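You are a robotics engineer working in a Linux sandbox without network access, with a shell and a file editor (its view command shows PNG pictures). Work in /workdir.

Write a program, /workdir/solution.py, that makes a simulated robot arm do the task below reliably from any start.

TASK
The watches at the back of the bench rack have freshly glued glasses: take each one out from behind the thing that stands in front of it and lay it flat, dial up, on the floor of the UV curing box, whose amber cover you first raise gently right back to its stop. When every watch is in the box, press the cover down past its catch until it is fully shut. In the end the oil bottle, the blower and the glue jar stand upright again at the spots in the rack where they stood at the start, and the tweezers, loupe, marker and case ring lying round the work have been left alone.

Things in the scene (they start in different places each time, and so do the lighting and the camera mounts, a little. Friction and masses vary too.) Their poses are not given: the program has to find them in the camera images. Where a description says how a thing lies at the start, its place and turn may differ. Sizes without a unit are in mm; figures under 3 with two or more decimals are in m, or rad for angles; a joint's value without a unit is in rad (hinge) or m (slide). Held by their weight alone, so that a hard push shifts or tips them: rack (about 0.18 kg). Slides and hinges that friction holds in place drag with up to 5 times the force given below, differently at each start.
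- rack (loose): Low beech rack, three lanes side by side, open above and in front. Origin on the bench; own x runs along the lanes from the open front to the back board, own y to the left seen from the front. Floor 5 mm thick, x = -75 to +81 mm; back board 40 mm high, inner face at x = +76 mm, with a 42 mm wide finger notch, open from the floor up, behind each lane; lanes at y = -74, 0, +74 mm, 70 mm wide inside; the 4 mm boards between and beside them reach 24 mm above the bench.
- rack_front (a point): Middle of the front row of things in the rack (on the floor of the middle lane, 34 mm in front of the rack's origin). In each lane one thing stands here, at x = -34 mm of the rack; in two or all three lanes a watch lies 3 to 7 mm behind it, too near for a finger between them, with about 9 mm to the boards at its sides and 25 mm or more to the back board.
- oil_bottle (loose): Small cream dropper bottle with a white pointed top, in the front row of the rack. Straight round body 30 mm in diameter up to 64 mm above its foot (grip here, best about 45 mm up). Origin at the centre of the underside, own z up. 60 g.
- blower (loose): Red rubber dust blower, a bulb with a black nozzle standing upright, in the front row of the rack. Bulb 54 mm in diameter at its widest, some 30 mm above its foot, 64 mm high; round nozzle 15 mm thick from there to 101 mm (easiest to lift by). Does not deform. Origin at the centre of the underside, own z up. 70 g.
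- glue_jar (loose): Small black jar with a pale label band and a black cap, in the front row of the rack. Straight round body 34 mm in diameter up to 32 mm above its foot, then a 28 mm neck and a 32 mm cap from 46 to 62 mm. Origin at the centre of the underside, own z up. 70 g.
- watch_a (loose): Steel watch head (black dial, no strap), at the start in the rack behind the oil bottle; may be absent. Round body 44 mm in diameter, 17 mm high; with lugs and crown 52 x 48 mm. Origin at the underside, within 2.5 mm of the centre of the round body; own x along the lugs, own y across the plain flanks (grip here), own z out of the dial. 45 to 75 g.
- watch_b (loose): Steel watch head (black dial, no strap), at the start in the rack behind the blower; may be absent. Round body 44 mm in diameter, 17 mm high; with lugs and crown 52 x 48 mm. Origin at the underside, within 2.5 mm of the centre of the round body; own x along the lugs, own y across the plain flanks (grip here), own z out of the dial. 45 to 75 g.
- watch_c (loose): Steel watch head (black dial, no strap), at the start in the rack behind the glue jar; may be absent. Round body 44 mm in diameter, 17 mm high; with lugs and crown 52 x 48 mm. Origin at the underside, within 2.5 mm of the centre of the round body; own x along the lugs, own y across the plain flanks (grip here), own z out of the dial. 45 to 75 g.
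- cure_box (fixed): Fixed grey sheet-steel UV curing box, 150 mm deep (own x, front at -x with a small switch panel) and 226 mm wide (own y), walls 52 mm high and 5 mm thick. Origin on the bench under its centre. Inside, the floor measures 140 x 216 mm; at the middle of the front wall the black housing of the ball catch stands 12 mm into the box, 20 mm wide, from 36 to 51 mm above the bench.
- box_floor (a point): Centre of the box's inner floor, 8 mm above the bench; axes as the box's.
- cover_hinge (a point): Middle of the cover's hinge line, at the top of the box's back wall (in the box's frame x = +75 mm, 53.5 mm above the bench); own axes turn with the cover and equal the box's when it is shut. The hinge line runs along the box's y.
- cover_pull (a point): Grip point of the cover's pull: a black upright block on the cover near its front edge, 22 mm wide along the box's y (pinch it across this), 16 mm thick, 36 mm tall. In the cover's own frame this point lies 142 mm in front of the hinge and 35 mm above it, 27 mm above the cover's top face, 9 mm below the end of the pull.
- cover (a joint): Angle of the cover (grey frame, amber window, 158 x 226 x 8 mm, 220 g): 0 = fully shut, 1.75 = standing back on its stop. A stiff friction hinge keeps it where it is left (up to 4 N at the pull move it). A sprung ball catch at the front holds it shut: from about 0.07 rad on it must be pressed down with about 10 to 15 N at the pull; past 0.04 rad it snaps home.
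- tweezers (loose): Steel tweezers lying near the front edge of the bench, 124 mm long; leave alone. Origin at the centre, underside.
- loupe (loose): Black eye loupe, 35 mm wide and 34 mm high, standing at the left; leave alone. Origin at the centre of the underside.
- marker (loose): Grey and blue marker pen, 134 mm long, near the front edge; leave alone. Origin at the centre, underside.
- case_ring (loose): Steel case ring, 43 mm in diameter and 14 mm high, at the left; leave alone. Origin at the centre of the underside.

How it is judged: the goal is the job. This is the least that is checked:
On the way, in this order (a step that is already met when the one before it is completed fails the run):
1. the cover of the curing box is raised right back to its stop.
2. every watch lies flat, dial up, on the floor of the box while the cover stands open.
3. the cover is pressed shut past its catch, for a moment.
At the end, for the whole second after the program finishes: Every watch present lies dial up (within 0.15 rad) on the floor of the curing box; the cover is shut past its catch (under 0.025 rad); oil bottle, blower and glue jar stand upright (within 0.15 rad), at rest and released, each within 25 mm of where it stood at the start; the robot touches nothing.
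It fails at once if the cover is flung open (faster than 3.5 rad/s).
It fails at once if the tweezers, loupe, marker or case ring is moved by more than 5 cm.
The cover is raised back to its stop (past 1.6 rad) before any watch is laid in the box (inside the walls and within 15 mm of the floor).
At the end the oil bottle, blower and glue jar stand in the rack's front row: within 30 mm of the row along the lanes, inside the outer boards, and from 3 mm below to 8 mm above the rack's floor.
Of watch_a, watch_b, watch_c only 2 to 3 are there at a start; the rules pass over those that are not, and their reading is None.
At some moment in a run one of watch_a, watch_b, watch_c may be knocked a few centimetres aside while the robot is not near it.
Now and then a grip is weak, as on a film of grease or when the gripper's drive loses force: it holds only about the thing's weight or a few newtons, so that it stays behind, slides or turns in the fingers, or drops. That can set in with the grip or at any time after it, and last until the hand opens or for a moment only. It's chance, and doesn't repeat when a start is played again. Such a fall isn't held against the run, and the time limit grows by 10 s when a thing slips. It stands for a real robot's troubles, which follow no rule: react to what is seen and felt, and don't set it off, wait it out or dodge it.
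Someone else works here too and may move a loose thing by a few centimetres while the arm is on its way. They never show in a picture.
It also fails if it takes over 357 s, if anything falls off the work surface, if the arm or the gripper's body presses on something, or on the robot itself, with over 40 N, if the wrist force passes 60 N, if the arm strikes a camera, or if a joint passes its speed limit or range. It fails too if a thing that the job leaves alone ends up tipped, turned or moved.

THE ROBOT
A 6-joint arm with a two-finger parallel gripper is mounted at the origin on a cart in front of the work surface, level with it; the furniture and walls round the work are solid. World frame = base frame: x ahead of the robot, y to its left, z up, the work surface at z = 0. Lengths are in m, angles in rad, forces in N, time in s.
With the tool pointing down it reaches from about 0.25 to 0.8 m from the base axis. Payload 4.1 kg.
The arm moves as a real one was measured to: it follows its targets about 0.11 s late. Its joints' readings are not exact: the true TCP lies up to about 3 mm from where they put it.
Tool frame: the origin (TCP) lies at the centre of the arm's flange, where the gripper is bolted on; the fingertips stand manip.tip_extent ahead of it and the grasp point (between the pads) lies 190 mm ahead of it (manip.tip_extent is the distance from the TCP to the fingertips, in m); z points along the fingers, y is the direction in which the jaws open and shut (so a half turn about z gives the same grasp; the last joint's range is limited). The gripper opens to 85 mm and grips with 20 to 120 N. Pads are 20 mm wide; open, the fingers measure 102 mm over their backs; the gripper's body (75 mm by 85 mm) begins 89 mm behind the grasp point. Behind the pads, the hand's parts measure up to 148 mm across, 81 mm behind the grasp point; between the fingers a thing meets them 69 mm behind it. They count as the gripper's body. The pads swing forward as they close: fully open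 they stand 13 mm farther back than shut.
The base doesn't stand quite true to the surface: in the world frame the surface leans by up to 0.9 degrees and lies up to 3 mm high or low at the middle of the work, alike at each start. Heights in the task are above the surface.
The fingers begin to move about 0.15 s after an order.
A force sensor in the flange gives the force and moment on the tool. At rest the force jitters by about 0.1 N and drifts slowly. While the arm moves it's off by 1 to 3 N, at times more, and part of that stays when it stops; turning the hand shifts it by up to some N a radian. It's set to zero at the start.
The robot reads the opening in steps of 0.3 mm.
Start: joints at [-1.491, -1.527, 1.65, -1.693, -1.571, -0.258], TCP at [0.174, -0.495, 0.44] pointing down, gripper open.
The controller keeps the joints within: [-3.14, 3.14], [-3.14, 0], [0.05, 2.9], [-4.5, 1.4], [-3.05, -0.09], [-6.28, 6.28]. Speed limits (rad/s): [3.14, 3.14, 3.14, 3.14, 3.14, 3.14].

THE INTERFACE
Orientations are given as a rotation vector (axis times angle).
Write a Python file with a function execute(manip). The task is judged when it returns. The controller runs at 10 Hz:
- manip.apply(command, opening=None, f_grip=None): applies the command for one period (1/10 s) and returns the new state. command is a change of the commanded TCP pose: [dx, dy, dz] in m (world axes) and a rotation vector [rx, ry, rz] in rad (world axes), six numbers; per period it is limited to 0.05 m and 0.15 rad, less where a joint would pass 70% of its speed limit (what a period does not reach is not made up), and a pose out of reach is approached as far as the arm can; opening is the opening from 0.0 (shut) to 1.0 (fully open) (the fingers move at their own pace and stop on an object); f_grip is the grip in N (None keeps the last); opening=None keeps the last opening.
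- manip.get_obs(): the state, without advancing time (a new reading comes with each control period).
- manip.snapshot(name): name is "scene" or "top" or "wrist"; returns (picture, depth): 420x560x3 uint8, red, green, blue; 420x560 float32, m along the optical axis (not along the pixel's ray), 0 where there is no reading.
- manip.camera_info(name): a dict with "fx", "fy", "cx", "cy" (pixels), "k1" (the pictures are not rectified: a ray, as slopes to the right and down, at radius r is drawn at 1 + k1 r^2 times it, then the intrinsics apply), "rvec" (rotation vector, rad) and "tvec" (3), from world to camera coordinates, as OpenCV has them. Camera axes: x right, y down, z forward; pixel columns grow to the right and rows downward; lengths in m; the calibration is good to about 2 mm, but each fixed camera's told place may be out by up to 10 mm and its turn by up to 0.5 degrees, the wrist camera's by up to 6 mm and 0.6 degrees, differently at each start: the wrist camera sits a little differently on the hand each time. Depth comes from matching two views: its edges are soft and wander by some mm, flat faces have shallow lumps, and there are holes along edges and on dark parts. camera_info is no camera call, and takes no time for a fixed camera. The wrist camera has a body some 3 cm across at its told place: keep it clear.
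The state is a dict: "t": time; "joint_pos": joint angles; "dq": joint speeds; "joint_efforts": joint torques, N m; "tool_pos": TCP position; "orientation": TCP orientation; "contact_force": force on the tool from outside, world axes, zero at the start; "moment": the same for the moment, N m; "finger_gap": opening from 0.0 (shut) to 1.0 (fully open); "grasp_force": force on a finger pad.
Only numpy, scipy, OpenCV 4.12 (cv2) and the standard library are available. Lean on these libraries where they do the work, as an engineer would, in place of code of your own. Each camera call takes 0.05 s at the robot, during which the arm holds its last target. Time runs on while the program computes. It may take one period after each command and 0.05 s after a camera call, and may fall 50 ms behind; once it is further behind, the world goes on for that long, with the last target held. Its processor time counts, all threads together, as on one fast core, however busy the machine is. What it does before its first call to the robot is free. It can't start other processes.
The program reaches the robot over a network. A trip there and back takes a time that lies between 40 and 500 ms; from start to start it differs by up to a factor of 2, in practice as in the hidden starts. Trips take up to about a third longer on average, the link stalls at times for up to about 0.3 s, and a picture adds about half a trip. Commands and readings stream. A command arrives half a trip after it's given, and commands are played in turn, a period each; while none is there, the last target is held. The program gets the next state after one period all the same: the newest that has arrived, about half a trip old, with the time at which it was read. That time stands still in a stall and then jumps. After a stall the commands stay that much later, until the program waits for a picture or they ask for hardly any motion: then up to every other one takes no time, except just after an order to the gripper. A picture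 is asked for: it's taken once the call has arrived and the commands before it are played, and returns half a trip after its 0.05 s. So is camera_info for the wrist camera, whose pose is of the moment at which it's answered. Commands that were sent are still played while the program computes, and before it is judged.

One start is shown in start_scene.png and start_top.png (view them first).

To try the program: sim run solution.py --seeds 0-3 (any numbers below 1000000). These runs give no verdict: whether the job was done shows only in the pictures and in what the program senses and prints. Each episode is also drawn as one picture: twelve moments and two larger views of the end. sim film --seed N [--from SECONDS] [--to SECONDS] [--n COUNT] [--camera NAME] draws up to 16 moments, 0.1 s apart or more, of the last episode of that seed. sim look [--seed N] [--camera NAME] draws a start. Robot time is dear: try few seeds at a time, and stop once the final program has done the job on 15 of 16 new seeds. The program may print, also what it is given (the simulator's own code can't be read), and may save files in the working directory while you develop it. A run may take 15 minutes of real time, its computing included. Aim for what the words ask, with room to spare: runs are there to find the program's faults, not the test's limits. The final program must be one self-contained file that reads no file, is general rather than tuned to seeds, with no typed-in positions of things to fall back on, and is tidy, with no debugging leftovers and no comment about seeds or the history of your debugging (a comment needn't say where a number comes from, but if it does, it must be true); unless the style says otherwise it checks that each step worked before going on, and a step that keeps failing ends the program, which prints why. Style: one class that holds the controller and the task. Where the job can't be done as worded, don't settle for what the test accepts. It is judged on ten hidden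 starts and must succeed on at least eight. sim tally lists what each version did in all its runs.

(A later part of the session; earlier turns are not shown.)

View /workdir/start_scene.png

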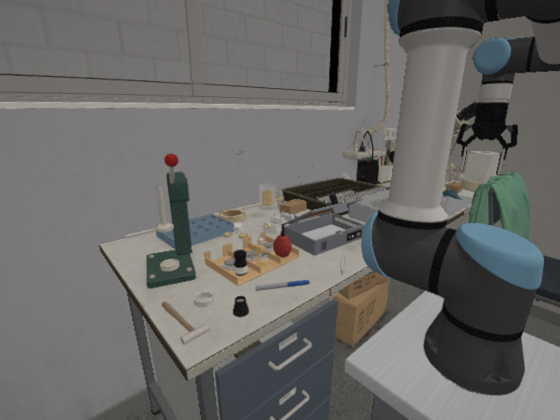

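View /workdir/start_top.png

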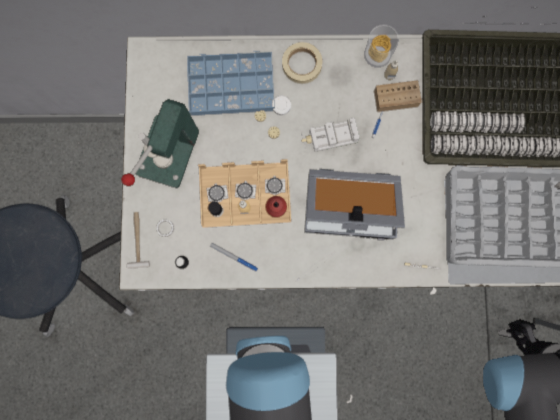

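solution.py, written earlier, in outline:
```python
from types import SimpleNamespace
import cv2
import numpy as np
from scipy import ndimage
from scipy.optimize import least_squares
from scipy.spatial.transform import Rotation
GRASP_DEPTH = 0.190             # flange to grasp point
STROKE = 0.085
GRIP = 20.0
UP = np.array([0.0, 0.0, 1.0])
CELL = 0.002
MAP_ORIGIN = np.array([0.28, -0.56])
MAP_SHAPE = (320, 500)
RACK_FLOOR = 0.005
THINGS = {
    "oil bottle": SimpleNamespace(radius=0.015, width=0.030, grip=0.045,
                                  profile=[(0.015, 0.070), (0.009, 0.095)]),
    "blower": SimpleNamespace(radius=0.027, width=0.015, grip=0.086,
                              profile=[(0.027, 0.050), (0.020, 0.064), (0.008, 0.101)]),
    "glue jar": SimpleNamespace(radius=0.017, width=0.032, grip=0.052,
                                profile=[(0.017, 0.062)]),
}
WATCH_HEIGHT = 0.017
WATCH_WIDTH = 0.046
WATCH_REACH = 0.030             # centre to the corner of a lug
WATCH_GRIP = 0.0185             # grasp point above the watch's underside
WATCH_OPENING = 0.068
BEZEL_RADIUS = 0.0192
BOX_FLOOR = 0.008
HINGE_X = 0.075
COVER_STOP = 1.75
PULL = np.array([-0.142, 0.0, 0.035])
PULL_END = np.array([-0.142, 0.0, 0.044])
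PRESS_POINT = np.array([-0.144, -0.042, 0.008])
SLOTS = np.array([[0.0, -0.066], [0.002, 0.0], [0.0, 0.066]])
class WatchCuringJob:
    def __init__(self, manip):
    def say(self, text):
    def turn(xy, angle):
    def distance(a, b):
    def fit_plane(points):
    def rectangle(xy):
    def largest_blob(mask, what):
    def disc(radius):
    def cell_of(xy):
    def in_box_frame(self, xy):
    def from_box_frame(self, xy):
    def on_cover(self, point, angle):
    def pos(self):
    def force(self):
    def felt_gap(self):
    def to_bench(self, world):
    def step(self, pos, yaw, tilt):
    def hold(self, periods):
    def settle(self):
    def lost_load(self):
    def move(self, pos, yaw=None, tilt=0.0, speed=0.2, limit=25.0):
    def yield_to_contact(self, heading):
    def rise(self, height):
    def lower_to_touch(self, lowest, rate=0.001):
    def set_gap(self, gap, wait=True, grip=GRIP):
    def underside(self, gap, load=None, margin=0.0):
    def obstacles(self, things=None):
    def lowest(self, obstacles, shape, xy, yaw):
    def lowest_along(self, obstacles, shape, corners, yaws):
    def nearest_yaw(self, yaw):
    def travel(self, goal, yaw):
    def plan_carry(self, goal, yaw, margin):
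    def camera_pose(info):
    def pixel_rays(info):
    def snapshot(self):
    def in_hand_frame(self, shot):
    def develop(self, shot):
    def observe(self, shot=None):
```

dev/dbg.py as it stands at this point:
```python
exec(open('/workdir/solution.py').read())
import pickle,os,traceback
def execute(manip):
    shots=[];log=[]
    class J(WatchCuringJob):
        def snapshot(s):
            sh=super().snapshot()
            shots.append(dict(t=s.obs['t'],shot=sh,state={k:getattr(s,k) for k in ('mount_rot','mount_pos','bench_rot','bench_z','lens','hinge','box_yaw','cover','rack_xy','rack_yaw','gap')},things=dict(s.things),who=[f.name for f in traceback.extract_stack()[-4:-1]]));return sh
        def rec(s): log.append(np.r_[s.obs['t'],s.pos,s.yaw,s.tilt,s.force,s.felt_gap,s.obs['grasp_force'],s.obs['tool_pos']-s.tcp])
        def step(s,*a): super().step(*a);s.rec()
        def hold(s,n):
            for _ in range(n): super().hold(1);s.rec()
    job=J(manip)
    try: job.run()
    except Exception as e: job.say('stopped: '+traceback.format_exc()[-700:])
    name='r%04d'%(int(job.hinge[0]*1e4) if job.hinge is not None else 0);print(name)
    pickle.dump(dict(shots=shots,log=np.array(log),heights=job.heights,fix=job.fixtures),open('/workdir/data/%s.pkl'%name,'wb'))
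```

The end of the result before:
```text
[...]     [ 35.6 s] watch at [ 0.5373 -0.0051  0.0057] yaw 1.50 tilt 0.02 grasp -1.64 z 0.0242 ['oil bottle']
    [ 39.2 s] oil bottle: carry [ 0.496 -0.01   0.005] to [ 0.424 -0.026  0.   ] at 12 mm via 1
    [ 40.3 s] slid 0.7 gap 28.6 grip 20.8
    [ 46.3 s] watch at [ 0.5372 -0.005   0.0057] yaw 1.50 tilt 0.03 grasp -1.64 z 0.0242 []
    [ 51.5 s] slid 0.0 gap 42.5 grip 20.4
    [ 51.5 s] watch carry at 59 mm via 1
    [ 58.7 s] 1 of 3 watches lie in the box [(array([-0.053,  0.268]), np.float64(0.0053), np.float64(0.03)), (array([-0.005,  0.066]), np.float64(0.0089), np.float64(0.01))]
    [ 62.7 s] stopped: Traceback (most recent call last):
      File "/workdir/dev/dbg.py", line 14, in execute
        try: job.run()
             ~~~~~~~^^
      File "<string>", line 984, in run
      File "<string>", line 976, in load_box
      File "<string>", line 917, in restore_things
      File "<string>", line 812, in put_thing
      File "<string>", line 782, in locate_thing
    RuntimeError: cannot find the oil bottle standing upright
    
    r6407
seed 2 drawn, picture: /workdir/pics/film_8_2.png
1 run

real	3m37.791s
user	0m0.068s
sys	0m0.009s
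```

```bash
cd /workdir; cat > dev/rp.py <<'E'
import pickle,sys,numpy as np,cv2
sys.path.insert(0,'/workdir');import solution as S
np.set_printoptions(precision=4,suppress=True,linewidth=170)
def load(n): return pickle.load(open('/workdir/data/%s.pkl'%n,'rb'))
def job(e):
    j=S.WatchCuringJob.__new__(S.WatchCuringJob);j.__dict__.update(e['state']);j.rays=j.pixel_rays(j.lens);j.things=dict(e['things']);j.obs={'t':e['t']};j.tip=.0185
    j.cells=S.MAP_ORIGIN+S.CELL*np.moveaxis(np.indices(S.MAP_SHAPE),0,-1);j.heights=np.full(S.MAP_SHAPE,np.nan,np.float32);j.fixtures=np.zeros(S.MAP_SHAPE,np.float32);j.load=None;return j
if __name__=='__main__':
    d=load(sys.argv[1]);a,b=float(sys.argv[2]),float(sys.argv[3]);L=[]
    for i,e in enumerate(d['shots']):
        if a<=e['t']<=b:
            im=e['shot'].image[...,::-1].copy();cv2.putText(im,'%d %.1f %s'%(i,e['t'],'/'.join(e['who'][1:])),(3,16),0,.55,(0,0,255),2);L.append(im)
    while len(L)%4:L.append(L[0]*0)
    im=np.vstack([np.hstack(L[i:i+4]) for i in range(0,len(L),4)]);cv2.imwrite('/workdir/pics/a.png',cv2.resize(im,None,fx=.8,fy=.8,interpolation=cv2.INTER_AREA))
E
python3 dev/rp.py r6407 14 70; wc -l solution.py; python3 - <<'E'
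import sys;sys.path.insert(0,'dev')
from rp import *
d=load('r6407');L=d['log']
for r in L[(L[:,0]>15)&(L[:,0]<32)][::3]:print(r[:6].round(3),r[6:9].round(1),(r[9]*1e3).round(1),r[10].round(1))
E
```

View /workdir/pics/a.png

```text
1002 solution.py
[15.1    0.514 -0.193  0.197 -0.07  -0.4  ] [-1.9  2.3  0.6] 50.0 0.0
[15.392  0.525 -0.194  0.172 -0.07  -0.4  ] [-1.   1.   1.5] 50.0 0.0
[15.708  0.532 -0.195  0.154 -0.07  -0.4  ] [-0.1  1.2  1. ] 50.0 0.0
[16.008  0.533 -0.195  0.153 -0.07  -0.4  ] [-0.4  0.7  0.7] 50.0 0.0
[16.383  0.533 -0.195  0.153 -0.07  -0.4  ] [-0.8  1.4  0.9] 50.0 0.0
[16.692  0.533 -0.195  0.153 -0.07  -0.4  ] [-0.3  0.8  0.8] 32.9 0.0
[17.008  0.533 -0.195  0.153 -0.07  -0.396] [-3.3 -3.   2.7] 20.8 23.1
[17.308  0.537 -0.195  0.157 -0.07  -0.36 ] [-6.1 -2.6  0.1] 20.8 23.0
[17.608  0.544 -0.196  0.164 -0.07  -0.291] [-9.3  0.2  0.8] 20.8 23.1
[17.9    0.552 -0.197  0.171 -0.07  -0.216] [-9.7  2.1  0.2] 20.8 23.1
[18.208  0.561 -0.197  0.178 -0.07  -0.141] [-7.5  2.6 -0.4] 20.8 23.0
[18.483  0.571 -0.198  0.183 -0.07  -0.066] [-6.7  3.  -1.6] 20.8 22.8
[18.808  0.58  -0.199  0.188 -0.07   0.009] [-6.6  2.1 -0.5] 20.8 22.8
[18.967  0.591 -0.199  0.193 -0.07   0.084] [-7.   2.7 -1.1] 20.8 22.8
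[19.375  0.6   -0.2    0.196 -0.07   0.149] [-6.8  2.2 -1.9] 20.8 22.7
[19.683  0.605 -0.2    0.197 -0.07   0.19 ] [-7.2  1.2  0.9] 20.8 22.9
[20.     0.609 -0.2    0.198 -0.07   0.214] [-7.2  1.2  1.1] 20.8 22.9
[20.308  0.611 -0.201  0.199 -0.07   0.227] [-6.9  1.7  2.2] 20.8 22.9
[20.608  0.611 -0.201  0.199 -0.07   0.227] [-6.6  2.2  1.7] 20.8 22.9
[21.008  0.611 -0.201  0.199 -0.07   0.227] [ 1.4  1.1 -0.1] 23.3 0.0
[21.292  0.612 -0.201  0.202 -0.07   0.227] [-0.1  1.5 -0.6] 50.0 0.0
[21.608  0.621 -0.201  0.242 -0.07   0.227] [-1.   1.2 -1.9] 50.0 0.0
[21.892  0.624 -0.202  0.257 -0.07   0.227] [ 1.2 -0.4  1.3] 50.0 0.0
[22.2    0.624 -0.202  0.257 -0.07   0.227] [-0.4  1.6 -0.1] 50.0 0.0
[22.983  0.62  -0.201  0.256 -0.07   0.156] [-0.1  1.7 -0.6] 50.0 0.0
[23.292  0.61  -0.2    0.255 -0.07  -0.031] [-0.2  1.   0.3] 50.0 0.0
[23.575  0.597 -0.199  0.252 -0.07  -0.262] [1.  1.1 0.8] 50.0 0.0
[23.892  0.586 -0.198  0.251 -0.07  -0.449] [0.  1.5 0.7] 50.0 0.0
[24.167  0.582 -0.198  0.25  -0.07  -0.521] [-0.   1.9  0.1] 50.0 0.0
[24.492  0.588 -0.198  0.239 -0.07  -0.521] [-0.1  0.8  0.9] 50.0 0.0
[24.792  0.602 -0.199  0.216 -0.07  -0.521] [-0.6  1.   0.3] 50.0 0.0
[25.058  0.611 -0.2    0.199 -0.07  -0.521] [-1.3  1.4  0.1] 50.0 0.0
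[25.392  0.612 -0.2    0.198 -0.07  -0.521] [-1.   1.4  0.6] 50.0 0.0
[25.683  0.612 -0.2    0.198 -0.07  -0.521] [-0.9  1.2  0.7] 50.0 0.0
[26.083  0.612 -0.2    0.198 -0.07  -0.521] [-0.8  0.7  1. ] 44.1 0.0
[26.367  0.612 -0.2    0.198 -0.07  -0.521] [-3.8 -2.2  2.2] 20.8 23.1
[26.692  0.615 -0.201  0.199 -0.07  -0.497] [-5.  -1.8  3.3] 20.8 23.2
[26.975  0.624 -0.201  0.2   -0.07  -0.437] [-9.8  0.4  4. ] 20.8 23.5
[27.292  0.635 -0.202  0.201 -0.07  -0.362] [-8.5  2.2  3.1] 20.8 23.4
[27.583  0.646 -0.203  0.201 -0.07  -0.287] [-7.9  1.9  2.8] 20.8 23.4
[27.867  0.657 -0.204  0.2   -0.07  -0.212] [-8.   2.   3.4] 20.8 23.3
[28.183  0.668 -0.204  0.199 -0.07  -0.137] [-7.5  1.4  4.1] 20.8 23.3
[28.492  0.678 -0.205  0.196 -0.07  -0.062] [-6.7  2.6  3.7] 20.8 23.3
[28.775  0.688 -0.206  0.193 -0.07   0.009] [-6.4  2.2  4. ] 20.8 23.3
[29.092  0.694 -0.206  0.191 -0.07   0.054] [-5.8  0.9  3.9] 20.8 23.3
[29.383  0.698 -0.207  0.19  -0.07   0.082] [-5.5  0.6  4.5] 20.8 23.2
[29.692  0.701 -0.207  0.189 -0.07   0.099] [-5.5  1.5  5.1] 20.8 23.3
[29.967  0.701 -0.207  0.189 -0.07   0.1  ] [-5.9  0.9  5. ] 20.8 23.2
[30.392  0.701 -0.207  0.189 -0.07   0.1  ] [-4.8  1.5  4.6] 20.8 23.2
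[30.633  0.701 -0.207  0.189 -0.07   0.1  ] [-1.   1.1 -0.1] 41.6 0.0
[30.967  0.701 -0.207  0.193 -0.07   0.1  ] [-0.7  0.9 -0.2] 50.0 0.0
[31.283  0.705 -0.207  0.234 -0.07   0.1  ] [ 0.1  0.8 -1.8] 50.0 0.0
[31.583  0.707 -0.207  0.248 -0.07   0.1  ] [-0.1 -0.1 -0.4] 50.0 0.0
[31.892  0.707 -0.207  0.248 -0.07   0.1  ] [ 0.1  1.6 -0.6] 50.0 0.0
```

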